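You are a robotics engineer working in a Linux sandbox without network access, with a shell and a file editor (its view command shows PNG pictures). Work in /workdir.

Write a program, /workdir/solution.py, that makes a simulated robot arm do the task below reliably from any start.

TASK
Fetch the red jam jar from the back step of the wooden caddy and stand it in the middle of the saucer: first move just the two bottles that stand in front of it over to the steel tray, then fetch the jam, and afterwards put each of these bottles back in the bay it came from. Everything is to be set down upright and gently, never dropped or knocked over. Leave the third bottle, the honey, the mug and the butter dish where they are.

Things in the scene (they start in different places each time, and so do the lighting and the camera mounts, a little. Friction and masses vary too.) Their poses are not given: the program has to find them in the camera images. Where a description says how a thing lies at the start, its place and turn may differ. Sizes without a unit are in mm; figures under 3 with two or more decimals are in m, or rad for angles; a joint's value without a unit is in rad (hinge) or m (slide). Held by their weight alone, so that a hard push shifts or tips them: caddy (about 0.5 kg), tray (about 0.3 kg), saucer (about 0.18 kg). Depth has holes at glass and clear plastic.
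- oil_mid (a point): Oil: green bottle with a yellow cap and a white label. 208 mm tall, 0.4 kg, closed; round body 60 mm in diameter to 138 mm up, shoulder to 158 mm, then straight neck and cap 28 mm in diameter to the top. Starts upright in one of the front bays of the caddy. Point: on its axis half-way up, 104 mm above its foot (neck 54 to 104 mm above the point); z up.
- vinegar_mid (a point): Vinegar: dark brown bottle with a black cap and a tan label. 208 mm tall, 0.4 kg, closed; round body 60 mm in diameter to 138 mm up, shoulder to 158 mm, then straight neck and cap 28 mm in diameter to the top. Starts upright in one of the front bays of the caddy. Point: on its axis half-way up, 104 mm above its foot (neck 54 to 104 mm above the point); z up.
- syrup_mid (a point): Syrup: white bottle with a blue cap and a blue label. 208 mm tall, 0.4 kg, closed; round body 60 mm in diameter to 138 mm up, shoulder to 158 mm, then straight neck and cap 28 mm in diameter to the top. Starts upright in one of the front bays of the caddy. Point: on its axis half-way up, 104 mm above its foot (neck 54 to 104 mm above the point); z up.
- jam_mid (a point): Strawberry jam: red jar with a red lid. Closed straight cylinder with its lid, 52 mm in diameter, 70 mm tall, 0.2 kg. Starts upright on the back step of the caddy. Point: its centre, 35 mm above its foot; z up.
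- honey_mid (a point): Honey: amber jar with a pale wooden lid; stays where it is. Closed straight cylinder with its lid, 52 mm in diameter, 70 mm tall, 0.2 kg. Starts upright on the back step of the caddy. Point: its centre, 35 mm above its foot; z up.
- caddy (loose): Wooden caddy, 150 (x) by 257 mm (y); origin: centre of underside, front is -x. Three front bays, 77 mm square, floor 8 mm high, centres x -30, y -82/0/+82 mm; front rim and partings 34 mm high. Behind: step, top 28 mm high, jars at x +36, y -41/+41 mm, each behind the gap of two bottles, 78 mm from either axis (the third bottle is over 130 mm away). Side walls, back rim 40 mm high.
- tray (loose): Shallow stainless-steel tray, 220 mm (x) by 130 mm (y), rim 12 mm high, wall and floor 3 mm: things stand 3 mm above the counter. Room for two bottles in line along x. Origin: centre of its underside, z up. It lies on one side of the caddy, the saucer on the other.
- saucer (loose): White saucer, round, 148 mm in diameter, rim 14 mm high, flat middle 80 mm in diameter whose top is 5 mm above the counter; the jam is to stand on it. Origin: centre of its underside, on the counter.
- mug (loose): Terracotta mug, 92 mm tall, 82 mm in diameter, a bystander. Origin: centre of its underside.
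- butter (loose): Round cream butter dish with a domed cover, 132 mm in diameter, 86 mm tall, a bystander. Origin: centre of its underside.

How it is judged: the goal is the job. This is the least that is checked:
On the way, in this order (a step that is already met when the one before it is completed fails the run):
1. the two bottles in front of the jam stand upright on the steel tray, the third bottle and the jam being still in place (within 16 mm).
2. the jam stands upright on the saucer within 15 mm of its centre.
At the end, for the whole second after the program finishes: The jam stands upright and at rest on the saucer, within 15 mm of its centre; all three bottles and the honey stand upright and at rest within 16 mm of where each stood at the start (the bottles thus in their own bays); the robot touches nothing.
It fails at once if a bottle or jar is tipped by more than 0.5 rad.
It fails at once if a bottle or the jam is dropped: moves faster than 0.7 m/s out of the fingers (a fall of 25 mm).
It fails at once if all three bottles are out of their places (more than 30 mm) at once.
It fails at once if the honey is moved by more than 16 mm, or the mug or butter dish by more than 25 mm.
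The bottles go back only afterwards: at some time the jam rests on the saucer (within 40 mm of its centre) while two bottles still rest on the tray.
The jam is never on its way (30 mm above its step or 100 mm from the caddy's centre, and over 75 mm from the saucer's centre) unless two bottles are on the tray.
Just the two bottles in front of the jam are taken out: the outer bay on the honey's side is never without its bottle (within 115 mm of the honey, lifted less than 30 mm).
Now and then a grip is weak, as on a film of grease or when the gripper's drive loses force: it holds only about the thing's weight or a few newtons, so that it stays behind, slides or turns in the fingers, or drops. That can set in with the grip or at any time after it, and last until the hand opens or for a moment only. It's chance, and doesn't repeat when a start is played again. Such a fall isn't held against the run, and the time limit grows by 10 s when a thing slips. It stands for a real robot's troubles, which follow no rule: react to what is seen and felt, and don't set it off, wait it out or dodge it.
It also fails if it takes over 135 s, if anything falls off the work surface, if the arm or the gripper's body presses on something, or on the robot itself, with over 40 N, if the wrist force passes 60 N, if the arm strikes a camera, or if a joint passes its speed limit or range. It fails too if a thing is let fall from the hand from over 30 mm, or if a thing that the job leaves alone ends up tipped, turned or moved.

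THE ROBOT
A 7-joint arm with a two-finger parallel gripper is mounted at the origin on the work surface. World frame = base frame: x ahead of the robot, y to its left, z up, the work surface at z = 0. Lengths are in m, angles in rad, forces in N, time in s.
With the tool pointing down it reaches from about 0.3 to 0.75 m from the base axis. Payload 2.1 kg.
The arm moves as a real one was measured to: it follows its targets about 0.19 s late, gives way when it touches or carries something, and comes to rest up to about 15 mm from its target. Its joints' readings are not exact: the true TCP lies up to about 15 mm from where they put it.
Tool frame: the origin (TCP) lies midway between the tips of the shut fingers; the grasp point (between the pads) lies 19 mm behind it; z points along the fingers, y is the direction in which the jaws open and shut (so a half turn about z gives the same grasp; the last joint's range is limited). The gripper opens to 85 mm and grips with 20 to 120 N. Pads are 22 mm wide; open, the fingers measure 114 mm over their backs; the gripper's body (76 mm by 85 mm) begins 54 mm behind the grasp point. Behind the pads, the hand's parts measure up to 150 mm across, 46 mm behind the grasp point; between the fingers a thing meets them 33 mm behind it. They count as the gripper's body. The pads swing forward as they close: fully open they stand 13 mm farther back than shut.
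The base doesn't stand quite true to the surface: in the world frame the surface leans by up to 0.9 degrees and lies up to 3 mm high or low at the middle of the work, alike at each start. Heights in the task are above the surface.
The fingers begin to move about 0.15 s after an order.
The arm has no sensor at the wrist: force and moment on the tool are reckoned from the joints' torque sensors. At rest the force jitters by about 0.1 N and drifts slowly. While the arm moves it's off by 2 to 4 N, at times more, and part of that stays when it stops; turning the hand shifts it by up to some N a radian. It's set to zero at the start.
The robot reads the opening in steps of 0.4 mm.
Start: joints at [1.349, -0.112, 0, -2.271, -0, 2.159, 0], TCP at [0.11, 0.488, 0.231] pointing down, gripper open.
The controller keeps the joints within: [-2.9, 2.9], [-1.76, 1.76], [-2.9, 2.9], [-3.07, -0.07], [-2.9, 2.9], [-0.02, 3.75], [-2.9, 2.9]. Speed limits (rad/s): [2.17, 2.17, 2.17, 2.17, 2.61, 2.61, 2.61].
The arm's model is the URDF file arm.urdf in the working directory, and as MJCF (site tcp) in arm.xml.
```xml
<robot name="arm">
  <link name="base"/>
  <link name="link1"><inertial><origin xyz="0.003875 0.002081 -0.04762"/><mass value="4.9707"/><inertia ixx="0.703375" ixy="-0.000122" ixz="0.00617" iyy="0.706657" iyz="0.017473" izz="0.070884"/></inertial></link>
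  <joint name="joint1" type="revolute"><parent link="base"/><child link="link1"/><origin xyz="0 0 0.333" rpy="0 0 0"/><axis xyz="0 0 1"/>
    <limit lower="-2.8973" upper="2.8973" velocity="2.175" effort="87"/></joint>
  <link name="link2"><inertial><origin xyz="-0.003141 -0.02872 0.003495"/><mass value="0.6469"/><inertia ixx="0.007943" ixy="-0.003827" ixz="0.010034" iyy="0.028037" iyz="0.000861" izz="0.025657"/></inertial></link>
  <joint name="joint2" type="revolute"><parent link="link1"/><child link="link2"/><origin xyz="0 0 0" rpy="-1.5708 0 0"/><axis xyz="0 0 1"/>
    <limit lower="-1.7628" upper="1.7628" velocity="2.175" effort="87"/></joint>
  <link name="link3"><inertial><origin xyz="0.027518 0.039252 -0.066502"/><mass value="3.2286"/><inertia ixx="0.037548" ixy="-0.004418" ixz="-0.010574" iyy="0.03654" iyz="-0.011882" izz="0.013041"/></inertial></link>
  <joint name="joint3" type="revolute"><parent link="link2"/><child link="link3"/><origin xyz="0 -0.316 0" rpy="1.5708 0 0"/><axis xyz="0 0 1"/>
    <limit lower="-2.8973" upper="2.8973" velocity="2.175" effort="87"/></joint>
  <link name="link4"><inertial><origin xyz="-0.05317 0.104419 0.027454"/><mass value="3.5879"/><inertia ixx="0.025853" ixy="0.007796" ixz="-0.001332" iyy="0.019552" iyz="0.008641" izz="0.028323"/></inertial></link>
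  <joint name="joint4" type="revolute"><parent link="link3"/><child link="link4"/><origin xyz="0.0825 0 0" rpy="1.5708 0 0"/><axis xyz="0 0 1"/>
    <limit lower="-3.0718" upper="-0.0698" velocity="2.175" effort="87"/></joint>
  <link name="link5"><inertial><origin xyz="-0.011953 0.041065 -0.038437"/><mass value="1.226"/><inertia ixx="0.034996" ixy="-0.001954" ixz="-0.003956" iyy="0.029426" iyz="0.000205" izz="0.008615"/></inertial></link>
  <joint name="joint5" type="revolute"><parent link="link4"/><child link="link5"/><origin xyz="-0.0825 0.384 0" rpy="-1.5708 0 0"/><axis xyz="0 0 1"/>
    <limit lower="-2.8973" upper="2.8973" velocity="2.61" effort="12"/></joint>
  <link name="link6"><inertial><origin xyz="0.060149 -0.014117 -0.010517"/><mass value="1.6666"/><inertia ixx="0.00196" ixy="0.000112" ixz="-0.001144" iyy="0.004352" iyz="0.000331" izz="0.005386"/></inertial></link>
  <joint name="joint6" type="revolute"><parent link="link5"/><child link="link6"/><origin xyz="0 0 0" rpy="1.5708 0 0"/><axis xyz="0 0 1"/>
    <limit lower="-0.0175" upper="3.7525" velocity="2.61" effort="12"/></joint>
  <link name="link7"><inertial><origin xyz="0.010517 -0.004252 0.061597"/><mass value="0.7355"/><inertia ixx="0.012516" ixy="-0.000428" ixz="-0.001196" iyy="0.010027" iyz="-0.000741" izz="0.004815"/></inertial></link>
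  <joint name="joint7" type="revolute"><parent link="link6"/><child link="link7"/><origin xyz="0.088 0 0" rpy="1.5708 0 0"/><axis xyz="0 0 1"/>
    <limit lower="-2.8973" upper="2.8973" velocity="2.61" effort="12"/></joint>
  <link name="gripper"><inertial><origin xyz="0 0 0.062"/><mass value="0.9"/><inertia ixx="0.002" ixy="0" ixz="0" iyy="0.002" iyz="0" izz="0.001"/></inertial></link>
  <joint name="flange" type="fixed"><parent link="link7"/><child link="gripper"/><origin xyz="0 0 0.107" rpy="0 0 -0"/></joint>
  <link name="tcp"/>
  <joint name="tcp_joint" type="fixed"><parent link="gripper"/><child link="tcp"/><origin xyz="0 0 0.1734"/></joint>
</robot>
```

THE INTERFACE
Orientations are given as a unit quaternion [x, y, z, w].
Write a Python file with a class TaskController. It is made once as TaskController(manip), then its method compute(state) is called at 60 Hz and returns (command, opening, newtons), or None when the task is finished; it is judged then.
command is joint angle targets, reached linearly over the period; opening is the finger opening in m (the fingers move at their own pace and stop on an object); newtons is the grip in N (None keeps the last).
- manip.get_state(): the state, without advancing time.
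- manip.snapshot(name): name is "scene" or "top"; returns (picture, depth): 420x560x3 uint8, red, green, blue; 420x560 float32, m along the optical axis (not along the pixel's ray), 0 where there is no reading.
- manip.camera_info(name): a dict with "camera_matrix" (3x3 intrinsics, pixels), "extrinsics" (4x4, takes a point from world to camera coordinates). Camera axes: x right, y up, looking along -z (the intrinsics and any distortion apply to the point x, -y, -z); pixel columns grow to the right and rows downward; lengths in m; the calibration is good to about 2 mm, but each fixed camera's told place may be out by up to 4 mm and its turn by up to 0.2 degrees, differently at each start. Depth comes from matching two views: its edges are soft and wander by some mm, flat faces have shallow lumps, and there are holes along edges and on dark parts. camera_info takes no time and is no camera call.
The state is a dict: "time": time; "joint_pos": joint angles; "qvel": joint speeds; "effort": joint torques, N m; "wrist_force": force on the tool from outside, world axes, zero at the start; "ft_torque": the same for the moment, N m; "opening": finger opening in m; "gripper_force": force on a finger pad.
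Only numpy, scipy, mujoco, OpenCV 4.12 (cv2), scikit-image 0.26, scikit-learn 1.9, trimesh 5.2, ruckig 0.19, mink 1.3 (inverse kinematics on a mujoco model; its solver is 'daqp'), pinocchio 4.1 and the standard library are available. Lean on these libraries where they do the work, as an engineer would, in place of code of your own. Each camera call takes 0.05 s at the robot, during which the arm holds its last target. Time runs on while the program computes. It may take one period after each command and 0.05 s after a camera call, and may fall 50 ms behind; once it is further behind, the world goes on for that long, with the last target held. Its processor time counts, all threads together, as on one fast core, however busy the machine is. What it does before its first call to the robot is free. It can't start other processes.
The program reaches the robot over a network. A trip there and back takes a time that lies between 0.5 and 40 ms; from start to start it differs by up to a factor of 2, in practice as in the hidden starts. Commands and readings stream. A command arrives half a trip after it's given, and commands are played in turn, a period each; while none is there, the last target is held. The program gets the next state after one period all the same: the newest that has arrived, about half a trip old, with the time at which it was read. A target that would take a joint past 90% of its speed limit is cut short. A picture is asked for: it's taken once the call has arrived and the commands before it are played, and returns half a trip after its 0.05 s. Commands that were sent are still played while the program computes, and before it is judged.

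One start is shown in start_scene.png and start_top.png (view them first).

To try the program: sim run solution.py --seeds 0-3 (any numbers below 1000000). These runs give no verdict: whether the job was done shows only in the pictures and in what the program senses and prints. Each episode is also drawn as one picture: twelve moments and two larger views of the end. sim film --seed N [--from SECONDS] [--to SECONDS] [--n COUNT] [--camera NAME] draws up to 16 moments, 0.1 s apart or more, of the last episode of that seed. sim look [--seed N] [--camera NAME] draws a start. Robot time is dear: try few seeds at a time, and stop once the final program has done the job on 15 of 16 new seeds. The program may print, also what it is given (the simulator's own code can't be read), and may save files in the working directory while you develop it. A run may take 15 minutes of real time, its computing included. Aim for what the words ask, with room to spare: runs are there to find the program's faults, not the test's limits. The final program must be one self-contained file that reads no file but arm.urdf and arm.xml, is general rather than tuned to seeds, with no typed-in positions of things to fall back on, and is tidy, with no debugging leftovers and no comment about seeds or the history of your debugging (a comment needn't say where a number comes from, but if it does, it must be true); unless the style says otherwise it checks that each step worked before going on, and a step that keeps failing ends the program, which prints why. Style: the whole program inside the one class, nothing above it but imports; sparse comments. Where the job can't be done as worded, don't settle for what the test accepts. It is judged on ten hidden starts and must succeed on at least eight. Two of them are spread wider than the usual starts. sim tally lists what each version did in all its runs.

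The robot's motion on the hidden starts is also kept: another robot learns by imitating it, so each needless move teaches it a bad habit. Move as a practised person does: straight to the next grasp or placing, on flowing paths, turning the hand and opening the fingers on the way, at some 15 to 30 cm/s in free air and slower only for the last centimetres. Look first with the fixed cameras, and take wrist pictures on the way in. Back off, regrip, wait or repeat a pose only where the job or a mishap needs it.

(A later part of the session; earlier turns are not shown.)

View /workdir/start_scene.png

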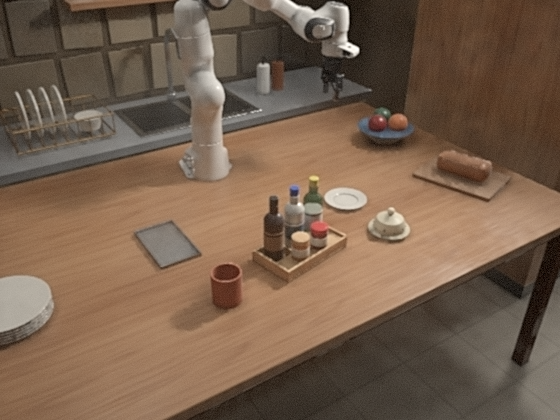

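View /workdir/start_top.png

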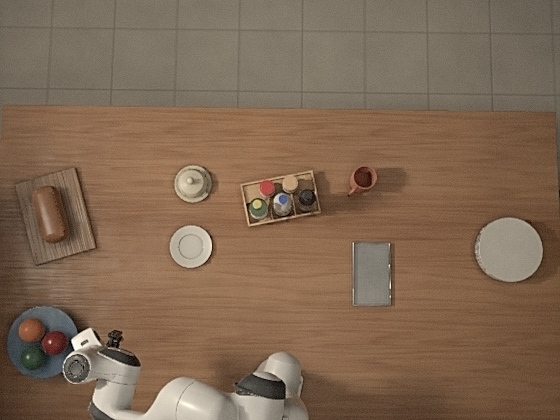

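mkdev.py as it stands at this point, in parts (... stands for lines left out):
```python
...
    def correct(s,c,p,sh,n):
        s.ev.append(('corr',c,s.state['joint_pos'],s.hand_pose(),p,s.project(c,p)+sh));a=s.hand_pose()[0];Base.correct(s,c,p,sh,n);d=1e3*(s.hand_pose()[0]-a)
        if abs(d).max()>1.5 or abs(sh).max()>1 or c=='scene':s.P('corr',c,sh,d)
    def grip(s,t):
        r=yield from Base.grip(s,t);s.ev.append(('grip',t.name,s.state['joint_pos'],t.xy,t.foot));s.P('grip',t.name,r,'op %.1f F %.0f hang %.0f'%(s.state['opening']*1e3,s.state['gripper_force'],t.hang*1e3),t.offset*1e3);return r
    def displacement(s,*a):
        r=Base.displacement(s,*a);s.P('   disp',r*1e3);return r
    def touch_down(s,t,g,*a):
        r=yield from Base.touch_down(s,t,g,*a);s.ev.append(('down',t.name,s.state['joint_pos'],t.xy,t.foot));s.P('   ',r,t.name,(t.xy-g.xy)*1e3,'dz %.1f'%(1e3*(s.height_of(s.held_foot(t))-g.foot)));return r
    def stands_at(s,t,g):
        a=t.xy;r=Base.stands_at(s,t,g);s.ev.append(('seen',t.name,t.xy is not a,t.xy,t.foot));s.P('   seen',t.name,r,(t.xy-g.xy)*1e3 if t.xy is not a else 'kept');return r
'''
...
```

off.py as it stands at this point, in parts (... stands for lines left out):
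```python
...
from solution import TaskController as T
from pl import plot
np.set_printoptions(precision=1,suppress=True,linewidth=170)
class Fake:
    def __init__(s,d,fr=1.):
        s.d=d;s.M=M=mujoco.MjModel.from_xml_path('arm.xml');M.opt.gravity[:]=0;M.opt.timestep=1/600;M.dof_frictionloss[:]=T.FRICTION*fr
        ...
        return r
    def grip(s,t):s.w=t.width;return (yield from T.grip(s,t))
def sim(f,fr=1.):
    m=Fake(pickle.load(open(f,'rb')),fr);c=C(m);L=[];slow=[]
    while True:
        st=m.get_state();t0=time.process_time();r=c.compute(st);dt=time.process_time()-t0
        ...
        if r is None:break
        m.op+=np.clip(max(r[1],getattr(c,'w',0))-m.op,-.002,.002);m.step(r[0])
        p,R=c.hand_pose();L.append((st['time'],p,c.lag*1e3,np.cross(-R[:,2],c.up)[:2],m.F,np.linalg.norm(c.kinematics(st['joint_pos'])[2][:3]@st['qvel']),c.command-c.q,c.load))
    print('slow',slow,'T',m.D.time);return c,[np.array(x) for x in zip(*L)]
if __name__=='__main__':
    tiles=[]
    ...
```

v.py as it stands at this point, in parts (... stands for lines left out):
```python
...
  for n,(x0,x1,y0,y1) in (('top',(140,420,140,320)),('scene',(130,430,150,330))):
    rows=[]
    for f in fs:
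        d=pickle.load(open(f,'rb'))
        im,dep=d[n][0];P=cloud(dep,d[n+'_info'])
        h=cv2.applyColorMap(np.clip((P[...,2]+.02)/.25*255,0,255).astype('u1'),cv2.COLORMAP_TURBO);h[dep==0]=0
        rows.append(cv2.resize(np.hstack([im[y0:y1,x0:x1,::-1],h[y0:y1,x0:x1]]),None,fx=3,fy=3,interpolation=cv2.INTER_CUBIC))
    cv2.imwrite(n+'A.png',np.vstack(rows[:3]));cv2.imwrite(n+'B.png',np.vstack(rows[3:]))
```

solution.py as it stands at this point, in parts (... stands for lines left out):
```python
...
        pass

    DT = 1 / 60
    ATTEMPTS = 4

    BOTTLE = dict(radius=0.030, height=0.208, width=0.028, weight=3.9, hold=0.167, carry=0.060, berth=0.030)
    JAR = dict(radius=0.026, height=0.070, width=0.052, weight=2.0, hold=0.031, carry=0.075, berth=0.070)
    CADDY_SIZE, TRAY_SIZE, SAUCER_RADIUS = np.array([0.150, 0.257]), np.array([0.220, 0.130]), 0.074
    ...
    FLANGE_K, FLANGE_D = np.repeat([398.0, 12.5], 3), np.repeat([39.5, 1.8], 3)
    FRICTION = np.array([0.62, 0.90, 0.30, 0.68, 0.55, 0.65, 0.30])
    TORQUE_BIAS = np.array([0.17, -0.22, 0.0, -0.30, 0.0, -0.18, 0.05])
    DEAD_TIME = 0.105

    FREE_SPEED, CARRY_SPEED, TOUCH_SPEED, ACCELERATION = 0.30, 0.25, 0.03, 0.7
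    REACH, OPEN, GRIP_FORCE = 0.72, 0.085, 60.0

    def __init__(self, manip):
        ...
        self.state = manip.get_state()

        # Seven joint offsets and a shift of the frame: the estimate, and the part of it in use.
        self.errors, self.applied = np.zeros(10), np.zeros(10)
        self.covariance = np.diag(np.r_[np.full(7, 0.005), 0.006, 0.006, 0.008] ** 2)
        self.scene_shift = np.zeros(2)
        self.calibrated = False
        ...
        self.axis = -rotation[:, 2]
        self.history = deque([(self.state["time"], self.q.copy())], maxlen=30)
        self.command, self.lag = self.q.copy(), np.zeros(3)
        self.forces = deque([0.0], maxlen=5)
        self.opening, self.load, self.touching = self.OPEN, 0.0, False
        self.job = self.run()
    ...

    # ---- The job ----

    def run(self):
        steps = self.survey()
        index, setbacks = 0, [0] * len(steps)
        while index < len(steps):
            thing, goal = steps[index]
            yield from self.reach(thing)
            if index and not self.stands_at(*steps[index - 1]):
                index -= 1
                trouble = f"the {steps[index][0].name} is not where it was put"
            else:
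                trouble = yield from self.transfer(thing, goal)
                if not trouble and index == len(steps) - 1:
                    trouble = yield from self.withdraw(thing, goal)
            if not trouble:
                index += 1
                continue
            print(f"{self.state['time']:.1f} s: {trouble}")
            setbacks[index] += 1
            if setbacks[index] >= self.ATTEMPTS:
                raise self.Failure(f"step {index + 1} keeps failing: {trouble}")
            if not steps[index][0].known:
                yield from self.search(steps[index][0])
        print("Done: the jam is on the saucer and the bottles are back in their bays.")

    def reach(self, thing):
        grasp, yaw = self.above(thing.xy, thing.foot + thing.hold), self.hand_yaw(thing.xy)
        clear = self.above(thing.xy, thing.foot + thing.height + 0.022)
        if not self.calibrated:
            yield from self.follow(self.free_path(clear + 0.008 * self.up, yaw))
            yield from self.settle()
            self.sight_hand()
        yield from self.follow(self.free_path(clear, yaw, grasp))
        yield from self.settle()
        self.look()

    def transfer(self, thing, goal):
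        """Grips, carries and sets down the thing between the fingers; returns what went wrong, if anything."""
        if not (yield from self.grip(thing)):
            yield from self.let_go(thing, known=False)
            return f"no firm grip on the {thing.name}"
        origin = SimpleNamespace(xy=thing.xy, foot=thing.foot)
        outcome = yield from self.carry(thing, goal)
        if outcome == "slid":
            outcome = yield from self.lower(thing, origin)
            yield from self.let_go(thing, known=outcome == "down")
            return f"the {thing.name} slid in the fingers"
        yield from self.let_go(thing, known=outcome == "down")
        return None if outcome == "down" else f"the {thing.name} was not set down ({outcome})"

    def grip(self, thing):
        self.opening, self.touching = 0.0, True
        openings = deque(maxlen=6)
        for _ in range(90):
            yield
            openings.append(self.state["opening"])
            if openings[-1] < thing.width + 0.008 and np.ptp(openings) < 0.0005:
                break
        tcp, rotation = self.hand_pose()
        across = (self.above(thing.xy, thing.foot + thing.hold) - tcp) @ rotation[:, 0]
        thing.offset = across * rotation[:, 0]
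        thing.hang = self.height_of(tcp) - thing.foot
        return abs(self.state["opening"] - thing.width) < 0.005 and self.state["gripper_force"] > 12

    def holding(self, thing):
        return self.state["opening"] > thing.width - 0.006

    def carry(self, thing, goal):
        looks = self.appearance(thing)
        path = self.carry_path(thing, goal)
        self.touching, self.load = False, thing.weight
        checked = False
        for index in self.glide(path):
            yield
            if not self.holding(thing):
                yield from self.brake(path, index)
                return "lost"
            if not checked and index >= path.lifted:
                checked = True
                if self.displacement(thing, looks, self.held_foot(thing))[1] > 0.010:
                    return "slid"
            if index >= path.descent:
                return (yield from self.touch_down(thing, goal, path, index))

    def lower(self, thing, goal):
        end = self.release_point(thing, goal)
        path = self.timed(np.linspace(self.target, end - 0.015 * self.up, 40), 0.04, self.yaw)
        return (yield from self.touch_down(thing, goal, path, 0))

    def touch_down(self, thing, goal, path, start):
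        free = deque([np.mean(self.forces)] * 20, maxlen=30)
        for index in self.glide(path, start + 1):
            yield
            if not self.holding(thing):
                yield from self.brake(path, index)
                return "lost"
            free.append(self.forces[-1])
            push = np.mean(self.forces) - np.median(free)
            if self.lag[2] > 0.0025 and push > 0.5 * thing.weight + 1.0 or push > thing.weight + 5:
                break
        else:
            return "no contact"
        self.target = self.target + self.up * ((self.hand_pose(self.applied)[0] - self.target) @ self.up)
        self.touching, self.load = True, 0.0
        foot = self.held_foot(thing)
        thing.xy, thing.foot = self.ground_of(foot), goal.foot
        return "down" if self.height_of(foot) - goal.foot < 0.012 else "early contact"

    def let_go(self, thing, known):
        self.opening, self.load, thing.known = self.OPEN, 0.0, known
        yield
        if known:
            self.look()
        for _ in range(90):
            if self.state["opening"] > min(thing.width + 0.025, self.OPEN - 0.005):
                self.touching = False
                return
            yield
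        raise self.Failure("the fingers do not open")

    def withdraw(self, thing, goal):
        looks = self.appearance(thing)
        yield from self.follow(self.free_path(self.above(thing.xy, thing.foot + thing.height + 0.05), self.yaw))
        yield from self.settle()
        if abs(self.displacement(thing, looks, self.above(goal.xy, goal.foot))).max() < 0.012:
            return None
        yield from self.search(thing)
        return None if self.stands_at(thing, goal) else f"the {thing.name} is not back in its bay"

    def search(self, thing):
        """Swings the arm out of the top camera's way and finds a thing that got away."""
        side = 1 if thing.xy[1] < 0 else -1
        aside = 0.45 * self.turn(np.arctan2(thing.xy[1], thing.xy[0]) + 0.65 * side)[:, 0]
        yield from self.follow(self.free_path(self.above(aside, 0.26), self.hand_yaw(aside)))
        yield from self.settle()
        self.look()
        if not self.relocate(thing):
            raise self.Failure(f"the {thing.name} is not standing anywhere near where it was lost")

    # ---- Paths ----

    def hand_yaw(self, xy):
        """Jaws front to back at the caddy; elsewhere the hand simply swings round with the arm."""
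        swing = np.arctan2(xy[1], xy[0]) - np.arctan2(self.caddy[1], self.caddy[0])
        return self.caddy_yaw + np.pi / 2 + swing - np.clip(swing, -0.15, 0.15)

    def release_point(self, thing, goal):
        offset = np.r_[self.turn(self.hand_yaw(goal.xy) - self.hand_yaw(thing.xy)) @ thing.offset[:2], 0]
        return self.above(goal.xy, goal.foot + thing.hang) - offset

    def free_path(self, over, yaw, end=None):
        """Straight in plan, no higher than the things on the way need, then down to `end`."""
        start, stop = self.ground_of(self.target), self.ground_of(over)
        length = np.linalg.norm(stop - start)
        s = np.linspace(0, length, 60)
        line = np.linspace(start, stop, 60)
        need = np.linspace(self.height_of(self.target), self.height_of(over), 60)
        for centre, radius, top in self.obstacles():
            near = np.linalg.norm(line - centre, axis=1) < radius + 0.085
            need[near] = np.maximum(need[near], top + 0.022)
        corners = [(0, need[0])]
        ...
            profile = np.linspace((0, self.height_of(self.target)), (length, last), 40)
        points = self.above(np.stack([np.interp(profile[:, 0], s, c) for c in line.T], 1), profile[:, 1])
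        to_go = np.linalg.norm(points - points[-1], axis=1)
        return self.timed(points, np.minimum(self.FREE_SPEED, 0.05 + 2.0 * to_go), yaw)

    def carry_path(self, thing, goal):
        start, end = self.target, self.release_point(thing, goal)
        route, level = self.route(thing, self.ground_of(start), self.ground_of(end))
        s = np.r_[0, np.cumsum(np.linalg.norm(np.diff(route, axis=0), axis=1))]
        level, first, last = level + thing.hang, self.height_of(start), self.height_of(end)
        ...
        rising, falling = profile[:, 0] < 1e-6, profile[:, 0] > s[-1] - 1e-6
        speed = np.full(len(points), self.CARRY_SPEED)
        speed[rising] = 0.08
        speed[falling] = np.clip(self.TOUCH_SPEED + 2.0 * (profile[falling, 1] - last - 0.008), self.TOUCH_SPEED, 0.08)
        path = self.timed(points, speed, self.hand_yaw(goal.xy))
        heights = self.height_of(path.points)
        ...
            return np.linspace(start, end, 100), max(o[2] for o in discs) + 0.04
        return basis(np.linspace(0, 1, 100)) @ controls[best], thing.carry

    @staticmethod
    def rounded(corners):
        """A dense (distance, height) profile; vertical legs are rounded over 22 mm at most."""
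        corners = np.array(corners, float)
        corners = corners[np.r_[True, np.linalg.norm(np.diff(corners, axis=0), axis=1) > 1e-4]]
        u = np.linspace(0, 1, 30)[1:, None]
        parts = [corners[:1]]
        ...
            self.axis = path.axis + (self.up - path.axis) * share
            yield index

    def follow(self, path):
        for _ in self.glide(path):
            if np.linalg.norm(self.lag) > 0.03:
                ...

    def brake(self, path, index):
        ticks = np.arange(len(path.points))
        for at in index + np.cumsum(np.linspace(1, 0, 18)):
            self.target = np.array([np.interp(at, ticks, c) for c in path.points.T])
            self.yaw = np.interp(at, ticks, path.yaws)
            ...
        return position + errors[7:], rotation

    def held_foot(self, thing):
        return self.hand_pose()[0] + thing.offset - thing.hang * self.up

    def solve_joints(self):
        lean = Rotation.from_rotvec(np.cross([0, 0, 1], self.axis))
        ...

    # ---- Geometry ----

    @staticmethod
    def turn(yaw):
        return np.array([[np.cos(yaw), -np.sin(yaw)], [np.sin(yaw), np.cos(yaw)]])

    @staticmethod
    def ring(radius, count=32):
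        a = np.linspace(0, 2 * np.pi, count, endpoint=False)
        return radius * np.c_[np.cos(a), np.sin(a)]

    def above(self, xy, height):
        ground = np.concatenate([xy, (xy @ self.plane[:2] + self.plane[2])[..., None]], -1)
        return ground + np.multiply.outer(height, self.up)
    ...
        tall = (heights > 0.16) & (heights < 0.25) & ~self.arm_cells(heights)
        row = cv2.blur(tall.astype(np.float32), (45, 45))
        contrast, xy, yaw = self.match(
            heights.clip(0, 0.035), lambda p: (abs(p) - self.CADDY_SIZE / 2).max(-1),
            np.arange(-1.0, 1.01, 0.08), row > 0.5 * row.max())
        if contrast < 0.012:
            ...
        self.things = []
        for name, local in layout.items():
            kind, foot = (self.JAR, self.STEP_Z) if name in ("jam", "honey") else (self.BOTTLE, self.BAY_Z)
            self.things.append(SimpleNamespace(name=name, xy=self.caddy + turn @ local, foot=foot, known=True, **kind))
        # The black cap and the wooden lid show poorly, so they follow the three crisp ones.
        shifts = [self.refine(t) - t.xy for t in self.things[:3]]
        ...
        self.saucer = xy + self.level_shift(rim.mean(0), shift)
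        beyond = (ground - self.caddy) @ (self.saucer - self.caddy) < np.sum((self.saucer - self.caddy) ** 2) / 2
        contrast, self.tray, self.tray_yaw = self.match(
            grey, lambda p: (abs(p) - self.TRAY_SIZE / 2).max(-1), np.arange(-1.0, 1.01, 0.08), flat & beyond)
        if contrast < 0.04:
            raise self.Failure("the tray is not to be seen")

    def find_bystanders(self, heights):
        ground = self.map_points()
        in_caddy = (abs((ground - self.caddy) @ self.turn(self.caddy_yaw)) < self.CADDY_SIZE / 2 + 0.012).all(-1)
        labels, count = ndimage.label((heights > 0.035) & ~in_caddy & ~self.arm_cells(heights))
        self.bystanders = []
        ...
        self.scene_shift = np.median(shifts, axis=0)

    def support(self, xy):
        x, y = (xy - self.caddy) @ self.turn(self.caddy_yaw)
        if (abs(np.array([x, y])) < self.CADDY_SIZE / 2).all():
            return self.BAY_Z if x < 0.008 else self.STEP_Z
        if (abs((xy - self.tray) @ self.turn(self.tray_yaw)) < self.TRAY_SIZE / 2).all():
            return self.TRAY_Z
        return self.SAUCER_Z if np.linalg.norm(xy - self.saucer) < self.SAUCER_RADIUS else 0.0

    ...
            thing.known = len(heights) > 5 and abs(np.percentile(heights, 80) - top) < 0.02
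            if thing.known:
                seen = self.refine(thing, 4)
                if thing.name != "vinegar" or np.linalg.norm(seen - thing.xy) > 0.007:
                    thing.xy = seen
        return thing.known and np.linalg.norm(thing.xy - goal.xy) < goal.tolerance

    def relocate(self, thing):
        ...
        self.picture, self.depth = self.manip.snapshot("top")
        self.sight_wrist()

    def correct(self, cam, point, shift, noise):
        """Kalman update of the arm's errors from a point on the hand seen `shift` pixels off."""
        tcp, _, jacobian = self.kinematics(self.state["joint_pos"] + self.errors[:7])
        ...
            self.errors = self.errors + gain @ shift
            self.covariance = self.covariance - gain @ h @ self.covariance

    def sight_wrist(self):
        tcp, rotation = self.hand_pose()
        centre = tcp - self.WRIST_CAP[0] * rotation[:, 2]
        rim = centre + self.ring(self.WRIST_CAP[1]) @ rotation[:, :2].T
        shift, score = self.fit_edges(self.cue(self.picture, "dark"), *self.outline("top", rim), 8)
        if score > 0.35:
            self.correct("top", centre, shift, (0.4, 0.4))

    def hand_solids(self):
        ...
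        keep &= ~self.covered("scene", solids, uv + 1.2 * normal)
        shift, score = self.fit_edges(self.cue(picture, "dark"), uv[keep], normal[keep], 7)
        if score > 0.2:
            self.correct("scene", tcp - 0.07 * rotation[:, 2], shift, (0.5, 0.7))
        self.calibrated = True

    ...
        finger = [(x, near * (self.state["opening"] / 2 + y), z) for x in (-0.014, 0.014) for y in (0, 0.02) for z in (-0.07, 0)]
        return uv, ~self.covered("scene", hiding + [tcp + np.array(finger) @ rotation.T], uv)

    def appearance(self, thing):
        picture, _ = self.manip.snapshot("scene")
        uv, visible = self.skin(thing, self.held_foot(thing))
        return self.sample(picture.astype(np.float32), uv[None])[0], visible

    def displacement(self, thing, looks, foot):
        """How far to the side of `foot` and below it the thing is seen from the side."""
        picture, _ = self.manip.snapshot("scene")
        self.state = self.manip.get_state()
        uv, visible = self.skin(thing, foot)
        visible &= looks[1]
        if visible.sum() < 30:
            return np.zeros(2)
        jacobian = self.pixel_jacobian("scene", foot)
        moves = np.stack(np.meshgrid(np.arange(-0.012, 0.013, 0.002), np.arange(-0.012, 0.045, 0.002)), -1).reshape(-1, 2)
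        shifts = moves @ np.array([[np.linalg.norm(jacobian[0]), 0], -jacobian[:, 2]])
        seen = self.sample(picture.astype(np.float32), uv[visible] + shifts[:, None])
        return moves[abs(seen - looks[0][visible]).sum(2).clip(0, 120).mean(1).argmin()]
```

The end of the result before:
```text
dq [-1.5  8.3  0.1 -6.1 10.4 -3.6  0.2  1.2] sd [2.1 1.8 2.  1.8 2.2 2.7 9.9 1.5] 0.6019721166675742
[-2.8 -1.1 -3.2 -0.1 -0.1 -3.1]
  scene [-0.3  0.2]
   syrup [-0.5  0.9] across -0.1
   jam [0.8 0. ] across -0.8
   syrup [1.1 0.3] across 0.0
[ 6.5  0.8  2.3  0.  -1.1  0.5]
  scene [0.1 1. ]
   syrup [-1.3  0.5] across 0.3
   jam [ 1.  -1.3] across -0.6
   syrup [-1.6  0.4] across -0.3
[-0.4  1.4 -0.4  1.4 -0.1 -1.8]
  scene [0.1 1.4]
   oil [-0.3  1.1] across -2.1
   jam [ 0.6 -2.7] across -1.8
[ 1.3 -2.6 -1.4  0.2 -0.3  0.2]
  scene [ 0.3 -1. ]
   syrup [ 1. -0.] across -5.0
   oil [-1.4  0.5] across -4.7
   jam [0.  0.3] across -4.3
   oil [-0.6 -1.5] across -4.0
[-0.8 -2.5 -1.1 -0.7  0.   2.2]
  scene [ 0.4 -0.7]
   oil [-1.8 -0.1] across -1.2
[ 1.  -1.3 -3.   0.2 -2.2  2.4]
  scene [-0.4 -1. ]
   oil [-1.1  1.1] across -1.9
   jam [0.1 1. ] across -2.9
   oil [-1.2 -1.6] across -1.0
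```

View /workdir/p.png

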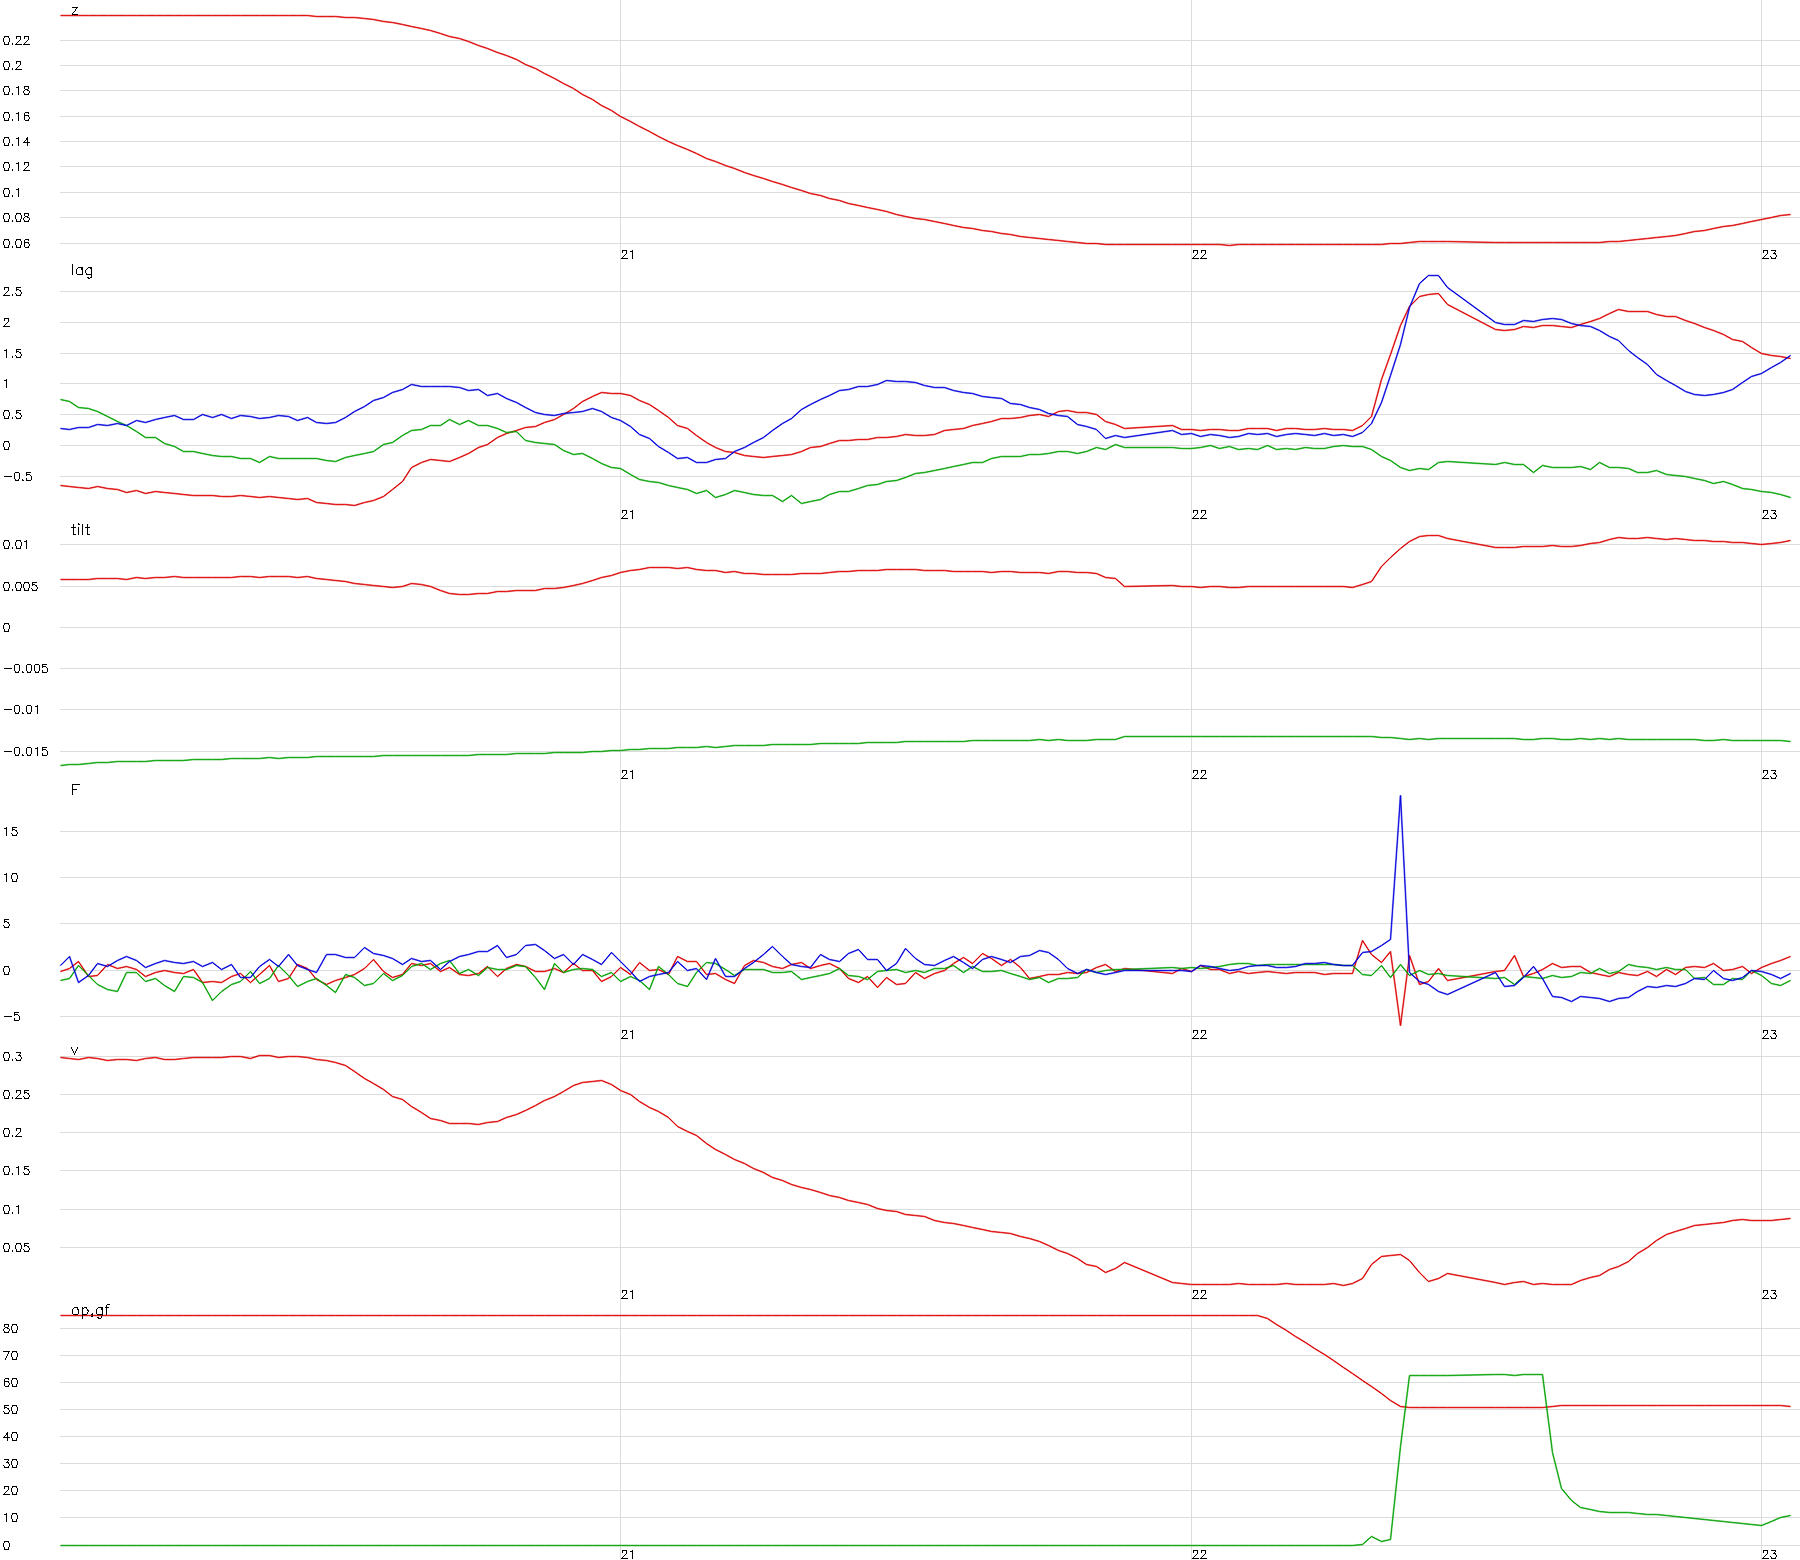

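```bash
cd /workdir; export OMP_NUM_THREADS=1 OPENBLAS_NUM_THREADS=1; python3 - <<'E'
s=open('solution.py').read()
def rep(a,b):
    global s
    assert s.count(a)==1,(s.count(a),a);s=s.replace(a,b)
def block(a,b,new):
    global s
    i=s.index(a);j=s.index(b,i);s=s[:i]+new+s[j:]
rep("    DEAD_TIME = 0.105\n","    DEAD_TIME = 0.105\n    # Calibrated offsets of the joint readings; each run refines them further.\n    JOINT_OFFSETS = np.array([-1.5, 8.3, 0.0, -6.1, 10.4, -3.6, 0.0]) * 1e-3\n")
rep("""        self.errors, self.applied = np.zeros(10), np.zeros(10)
        self.covariance = np.diag(np.r_[np.full(7, 0.005), 0.006, 0.006, 0.008] ** 2)""","""        self.errors, self.applied = np.r_[self.JOINT_OFFSETS, 0, 0, 0], np.zeros(10)
        self.covariance = np.diag(np.r_[np.full(7, 0.004), 0.006, 0.006, 0.006] ** 2)""")
rep("0.30, 0.25, 0.03, 0.7","0.30, 0.25, 0.025, 0.7")
block("    def run(self):","    def search(self",'''    def run(self):
        steps = self.survey()
        index, setbacks = 0, [0] * len(steps)
        while index < len(steps):
            thing, goal = steps[index]
            yield from self.reach(thing)
            if index and not self.stands_at(*steps[index - 1]):
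                index -= 1
                thing, goal = steps[index]
                trouble = "is not where it was put"
            else:
                trouble = yield from self.transfer(thing, goal)
                if not trouble and index == len(steps) - 1:
                    trouble = yield from self.withdraw(thing)
            if trouble:
                print(f"{self.state['time']:.1f} s: the {thing.name} {trouble}")
                setbacks[index] += 1
                if not thing.known:
                    yield from self.search(thing)
            if np.linalg.norm(thing.xy - goal.xy) < goal.tolerance:
                index += 1
            elif not trouble:
                setbacks[index] += 1
            if max(setbacks) >= self.ATTEMPTS:
                raise self.Failure(f"moving the {thing.name} keeps failing: it {trouble or 'misses its place'}")
        yield from self.withdraw(thing)
        print("Done: the jam is on the saucer and the bottles are back in their bays.")

    def reach(self, thing):
        grasp, yaw = self.above(thing.xy, thing.foot + thing.hold), self.hand_yaw(thing.xy)
        clear = self.above(thing.xy, thing.foot + thing.height + 0.022)
        if not self.calibrated:
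            yield from self.follow(self.free_path(clear + 0.008 * self.up, yaw))
            yield from self.settle()
            self.sight_hand()
        yield from self.follow(self.free_path(clear, yaw, grasp))
        yield from self.settle()
        self.look()

    def transfer(self, thing, goal):
        """Grips, carries and sets down the thing between the fingers; returns what went wrong, if anything."""
        origin = SimpleNamespace(xy=thing.xy, foot=thing.foot)
        yield from self.grip(thing)
        thing.known = abs(self.state["opening"] - thing.width) < 0.005
        if not thing.known or self.weak():
            trouble = "was not gripped firmly"
        else:
            thing.looks = self.appearance(thing)
            trouble = yield from self.carry(thing, goal, watch=True)
            if trouble and self.holding(thing):
                places = [origin] if trouble == self.BLOCKED else [origin, goal]
                yield from self.carry(thing, self.refuge(thing, places), watch=False)
        if trouble:
            thing.placing = None
        yield from self.let_go(thing)
        return trouble

    def grip(self, thing):
        self.opening, self.touching = 0.0, True
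        openings = deque(maxlen=6)
        for _ in range(90):
            yield
            openings.append(self.state["opening"])
            if openings[-1] < thing.width + 0.008 and np.ptp(openings) < 0.0005:
                break
        # The jaws centre the thing one way; across the pads it stays where it stood.
        tcp, rotation = self.hand_pose()
        thing.across = (self.above(thing.xy, thing.foot + thing.hold) - tcp) @ rotation[:, 0]
        thing.across_gain = -rotation[:, 0] @ self.sensitivity(tcp)
        thing.hang = self.height_of(tcp) - thing.foot

    def holding(self, thing):
        return self.state["opening"] > thing.width - 0.006

    def weak(self):
        return max(self.squeezes) < 0.7 * self.GRIP_FORCE

    def carry(self, thing, goal, watch):
        path = self.carry_path(thing, goal)
        self.touching, self.load = False, thing.weight
        free = deque([np.mean(self.forces)] * 15, maxlen=30)
        thing.known, felt = False, False
        for index in self.glide(path):
            yield
            foot = self.held_foot(thing)
            thing.xy = self.ground_of(foot)
            if not self.holding(thing):
                yield from self.brake(path, index)
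                return "slipped out of the fingers"
            free.append(self.forces[-1])
            if index >= path.descent:
                push = np.mean(self.forces) - np.median(free)
                felt = push > thing.weight + 5 or (self.lag[2] > 0.002 and push > 0.5 * thing.weight + 1)
                if felt:
                    break
            elif watch and (self.weak() or (index == path.lifted and self.displacement(thing, foot)[1] > 0.012)):
                yield from self.brake(path, index)
                return "is slipping in the fingers"
        return (yield from self.touch_down(thing, goal, felt))

    def touch_down(self, thing, goal, felt):
        """Stops pressing, and unless the landing felt just as expected, looks whether the thing is down."""
        self.target = self.target + self.up * ((self.hand_pose(self.applied)[0] - self.target) @ self.up)
        self.touching, self.load, thing.foot = True, 0.0, goal.foot
        if felt and not self.weak() and abs(self.height_of(self.held_foot(thing)) - goal.foot) < 0.007:
            tcp, rotation = self.hand_pose()
            thing.known = True
            thing.placing = (self.sensitivity(tcp) + np.outer(rotation[:, 0], thing.across_gain))[:2]
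            return None
        for _ in range(6):
            yield
        aside, below = self.displacement(thing, self.above(thing.xy, goal.foot))
        thing.known, thing.placing = abs(aside) < 0.005 and abs(below) < 0.009, None
        return self.BLOCKED if below < -0.012 else None

    def refuge(self, thing, places):
        """The nearest place to stand a badly held thing: one of `places`, or bare counter."""
        here, ground = self.ground_of(self.held_foot(thing)), self.map_points().reshape(-1, 2)
        ground = ground[np.linalg.norm(ground - here, axis=1) < 0.2]
        gaps = [np.linalg.norm(ground - centre, axis=1) - radius - 0.025 for centre, radius, _ in self.obstacles(thing)]
        gaps += [
            self.box_distance((ground - self.caddy) @ self.turn(self.caddy_yaw), self.CADDY_SIZE),
            self.box_distance((ground - self.tray) @ self.turn(self.tray_yaw), self.TRAY_SIZE),
            np.linalg.norm(ground - self.saucer, axis=1) - self.SAUCER_RADIUS,
        ]
        radius = np.linalg.norm(ground, axis=1)
        bare = ground[(np.min(gaps, axis=0) > thing.berth + 0.012) & (radius > 0.3) & (radius < self.REACH)]
        place = min(places, key=lambda p: np.linalg.norm(p.xy - here))
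        distances = np.linalg.norm(bare - here, axis=1)
        if len(bare) and distances.min() + 0.02 < np.linalg.norm(place.xy - here):
            return SimpleNamespace(xy=bare[distances.argmin()], foot=0.0)
        return place

    def let_go(self, thing):
        self.opening, self.load = self.OPEN, 0.0
        yield
        if self.touching:
            self.look()
        for _ in range(90):
            if self.state["opening"] > thing.width + 0.025:
                self.touching = False
                return
            yield
        raise self.Failure("the fingers do not open")

    def withdraw(self, thing):
        """Lifts the hand clear and checks that the thing stayed put."""
        clear = thing.foot + thing.height + 0.04
        if self.height_of(self.target) > clear - 0.01:
            return None
        foot = self.above(thing.xy, thing.foot)
        thing.looks = self.appearance(thing, foot)
        yield from self.follow(self.free_path(self.above(thing.xy, clear), self.yaw))
        yield from self.settle()
        thing.known = thing.known and abs(self.displacement(thing, foot)).max() < 0.007
        return None if thing.known else "moved as it was let go"

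''')
rep("thing.looks = self.appearance(thing)\n","thing.looks = self.appearance(thing, self.held_foot(thing))\n")
rep("""                if not trouble and index == len(steps) - 1:
""","""                if not trouble and not thing.known:
                    trouble = "did not land as expected"
                if not trouble and index == len(steps) - 1:
""")
rep("    ATTEMPTS = 4\n",'    ATTEMPTS = 4\n    BLOCKED = "met something above its place"\n')
rep("self.forces = deque([0.0], maxlen=5)","self.forces, self.squeezes = deque(maxlen=5), deque(maxlen=2)")
rep("""        try:
            next""","""        self.squeezes.append(state["gripper_force"])
        try:
            next""")
block("    def release_point","    def free_path",'''    def release_point(self, thing, goal):
        return self.above(goal.xy - thing.across * self.turn(self.hand_yaw(goal.xy))[:, 0], goal.foot + thing.hang)

''')
rep("""        route, level = self.route(""","""        if np.linalg.norm(self.ground_of(end) - self.ground_of(start)) < 0.008:
            path = self.timed(np.linspace(start, end - 0.010 * self.up, 40), 0.05, self.yaw)
            path.lifted, path.descent = None, 0
            return path
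        route, level = self.route(""")
rep("profile[falling, 1] - last - 0.008)","profile[falling, 1] - last - 0.005)")
rep("0.05 + 2.0 * to_go","0.06 + 2.5 * to_go")
block("    def glide","    def follow",'''    def glide(self, path):
        """Steps the target along a path, phasing in the newest calibration on the way."""
        errors, axis = self.applied, self.axis
        for index, share in enumerate(path.share):
            self.target, self.yaw = path.points[index], path.yaws[index]
            self.applied = errors + (self.errors - errors) * share
            self.axis = axis + (self.up - axis) * share
            yield index

''')
rep("""        for at in index + np.cumsum(np.linspace(1, 0, 18)):""","""        speed = np.linalg.norm(path.points[index] - path.points[max(index - 1, 0)]) / self.DT
        for at in index + np.cumsum(np.linspace(1, 0, 2 + int(speed / self.DT))[1:]):""")
rep("""        return self.hand_pose()[0] + thing.offset - thing.hang * self.up
""","""        tcp, rotation = self.hand_pose()
        return tcp + thing.across * rotation[:, 0] - thing.hang * self.up
""")
block("    def correct(","    def sight_wrist",'''    def sensitivity(self, point):
        """How a point on the hand moves with the arm's errors."""
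        tcp, _, jacobian = self.kinematics(self.state["joint_pos"] + self.errors[:7])
        return np.c_[jacobian[:3] + np.cross(jacobian[3:], point - tcp - self.errors[7:], axis=0), np.eye(3)]

    def correct(self, h, residual, noise):
        """Kalman update of the arm's errors; wild measurements are dropped."""
        spread = h @ self.covariance @ h.T + np.diag(np.square(noise))
        if residual @ np.linalg.solve(spread, residual) < 25:
            gain = self.covariance @ h.T @ np.linalg.inv(spread)
            self.errors = self.errors + gain @ residual
            self.covariance = self.covariance - gain @ h @ self.covariance

''')
rep('self.correct("top", centre, shift, (0.4, 0.4))','self.correct(self.pixel_jacobian("top", centre) @ self.sensitivity(centre), shift, (0.4, 0.4))')
rep('''            self.correct("scene", tcp - 0.07 * rotation[:, 2], shift, (0.5, 0.7))''','''            middle = tcp - 0.07 * rotation[:, 2]
            self.correct(self.pixel_jacobian("scene", middle) @ self.sensitivity(middle), shift, (0.5, 0.7))''')
rep("""                if thing.name != "vinegar" or np.linalg.norm(seen - thing.xy) > 0.007:
                    thing.xy = seen
""","""                crisp = thing.name != "vinegar"
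                if crisp and thing.placing is not None:
                    self.correct(thing.placing, seen - thing.xy, (0.002, 0.002))
                if crisp or np.linalg.norm(seen - thing.xy) > 0.007:
                    thing.xy = seen
                thing.placing = None
""")
rep("foot=foot, known=True, **kind))","foot=foot, known=True, **kind))")
block("    def appearance(","        uv, visible = self.skin(thing, foot)\n        visible &=",'''    def appearance(self, thing, foot):
        picture, _ = self.manip.snapshot("scene")
        uv, visible = self.skin(thing, foot)
        return self.sample(picture.astype(np.float32), uv[None])[0], visible

    def displacement(self, thing, foot):
        """How far to the side of `foot` and below it the thing is seen by the scene camera."""
        picture, _ = self.manip.snapshot("scene")
''')
rep("visible &= looks[1]","colours, seen_before = thing.looks\n        visible &= seen_before")
rep("looks[0][visible]","colours[visible]")
rep("np.arange(-0.012, 0.045, 0.002)","np.arange(-0.036, 0.045, 0.002)")
rep("lambda p: (abs(p) - self.CADDY_SIZE / 2).max(-1)","lambda p: self.box_distance(p, self.CADDY_SIZE)")
rep("lambda p: (abs(p) - self.TRAY_SIZE / 2).max(-1)","lambda p: self.box_distance(p, self.TRAY_SIZE)")
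rep("(abs((ground - self.caddy) @ self.turn(self.caddy_yaw)) < self.CADDY_SIZE / 2 + 0.012).all(-1)","self.box_distance((ground - self.caddy) @ self.turn(self.caddy_yaw), self.CADDY_SIZE) < 0.012")
block("        x, y = (xy - self.caddy)","            return self.TRAY_Z",'''        local = (xy - self.caddy) @ self.turn(self.caddy_yaw)
        if self.box_distance(local, self.CADDY_SIZE) < 0:
            return self.BAY_Z if local[0] < 0.008 else self.STEP_Z
        if self.box_distance((xy - self.tray) @ self.turn(self.tray_yaw), self.TRAY_SIZE) < 0:
''')
rep("    def above(self, xy, height):","""    @staticmethod
    def box_distance(local, size):
        return (abs(local) - size / 2).max(-1)

    def above(self, xy, height):""")
open('solution.py','w').write(s)

s=open('mkdev.py').read()
block("    def correct(s","    def grip(s",'''    def correct(s,h,sh,n):
        a=s.hand_pose()[0];Base.correct(s,h,sh,n);d=1e3*(s.hand_pose()[0]-a)
        if abs(d).max()>1.5:s.P('corr',n,sh,d)
''')
block("    def grip(s","    def displacement",'''    def grip(s,t):
        yield from Base.grip(s,t);s.P('grip',t.name,'op %.1f F %.0f hang %.0f across %.1f'%(s.state['opening']*1e3,s.state['gripper_force'],t.hang*1e3,t.across*1e3))
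    def refuge(s,t,p):
        r=Base.refuge(s,t,p);s.P('   refuge',t.xy*1e3,'->',r.xy*1e3,r.foot,'F',s.squeezes);return r
    def relocate(s,t):
        a=t.xy;r=Base.relocate(s,t);s.P('   relocate',r,a*1e3,t.xy*1e3,t.foot);return r
''')
s=s.replace("s.P('   ',r,t.name,(t.xy-g.xy)","s.P('    down',a,r,t.known,t.name,(t.xy-g.xy)")
open('mkdev.py','w').write(s)

s=open('off.py').read()
block("    def carry(s","    def grip(s",'''    def carry(s,t,g,watch):
        s.manip.load=t.weight*1.15;s.manip.floor=s.release_point(t,g)[2]-(s.hand_pose()[0]-s.kinematics(s.state['joint_pos'])[0])[2] if 0 else -1;s.fl=s.release_point(t,g)[2];s.gxy=g.xy
        r=yield from T.carry(s,t,g,watch);print(r,t.name,t.known,(t.xy-g.xy)*1e3,'t %.1f'%s.state['time'])
        for _ in range(10):yield
        s.manip.load=0;s.manip.floor=-1;s.gxy=None;return r
    def servo(s):
        if getattr(s,'gxy',None) is not None and np.linalg.norm(s.target[:2]-s.gxy)<.02:s.manip.floor=s.fl
        return T.servo(s)
    JOINT_OFFSETS=np.zeros(7)
''')
s=s.replace("m=Fake(pickle.load(open(f,'rb')),fr)","""d=pickle.load(open(f,'rb'))
    for n in('top_info','scene_info'):
        E=d[n]['extrinsics'].copy();E[:3,3]-=E[:3,:3]@[DX,0,0];d[n]['extrinsics']=E
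    m=Fake(d,fr)""").replace("class Fake","DX=float(sys.argv[2]) if len(sys.argv)>2 else 0\nclass Fake").replace("print('slow',slow,","print('maxlag %.1f maxF %.0f'%(max(abs(l[2]).max() for l in L),max(l[4] for l in L)),'slow',slow,")
open('off.py','w').write(s)
E
python3 off.py 3 0.04 | grep -v "^None.*True"; cp p2.png p3.png; python3 off.py 3 -0.1 | grep -v "^None.*True"; python3 -c "
import cv2,numpy as np
cv2.imwrite('p2.png',cv2.resize(np.hstack([cv2.imread('p3.png'),cv2.imread('p2.png')]),None,fx=.62,fy=.62,interpolation=3))"
```

View /workdir/p2.png

```text
Done: the jam is on the saucer and the bottles are back in their bays.
maxlag 7.5 maxF 9 slow [1.849, 0.022, 0.017, 0.019, 0.016, 0.02, 0.018] T 42.06666666664465
Done: the jam is on the saucer and the bottles are back in their bays.
maxlag 7.3 maxF 9 slow [1.778, 0.024, 0.017, 0.019, 0.02, 0.021, 0.019] T 54.2166666666336
Done: the jam is on the saucer and the bottles are back in their bays.
maxlag 6.7 maxF 10 slow [2.035, 0.025, 0.017, 0.02, 0.02, 0.021] T 38.53333333331453
Done: the jam is on the saucer and the bottles are back in their bays.
maxlag 7.3 maxF 9 slow [0.821, 0.021, 0.129, 0.018, 0.017, 0.021] T 39.38333333331376
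Done: the jam is on the saucer and the bottles are back in their bays.
maxlag 6.3 maxF 9 slow [1.027, 0.028, 0.024, 0.018, 0.021, 0.017, 0.024] T 41.41666666664524
Done: the jam is on the saucer and the bottles are back in their bays.
maxlag 7.0 maxF 10 slow [1.468, 0.027, 0.021, 0.017, 0.025, 0.022, 0.021] T 42.29999999997777
Done: the jam is on the saucer and the bottles are back in their bays.
maxlag 6.9 maxF 9 slow [0.581, 0.02, 0.02, 0.018, 0.031, 0.031, 0.018] T 41.59999999997841
Done: the jam is on the saucer and the bottles are back in their bays.
maxlag 6.8 maxF 9 slow [1.777, 0.025, 0.019, 0.018, 0.021, 0.025, 0.023] T 44.81666666664215
Done: the jam is on the saucer and the bottles are back in their bays.
maxlag 6.5 maxF 10 slow [1.693, 0.029, 0.022, 0.019, 0.018, 0.025, 0.018] T 38.08333333331494
Done: the jam is on the saucer and the bottles are back in their bays.
maxlag 7.2 maxF 9 slow [0.599, 0.023, 0.017, 0.021, 0.022] T 38.99999999998077
Done: the jam is on the saucer and the bottles are back in their bays.
maxlag 6.4 maxF 9 slow [0.637, 0.023, 0.017, 0.017, 0.016] T 41.14999999997882
Done: the jam is on the saucer and the bottles are back in their bays.
maxlag 7.2 maxF 10 slow [0.526, 0.019, 0.022, 0.021] T 41.86666666664483
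```

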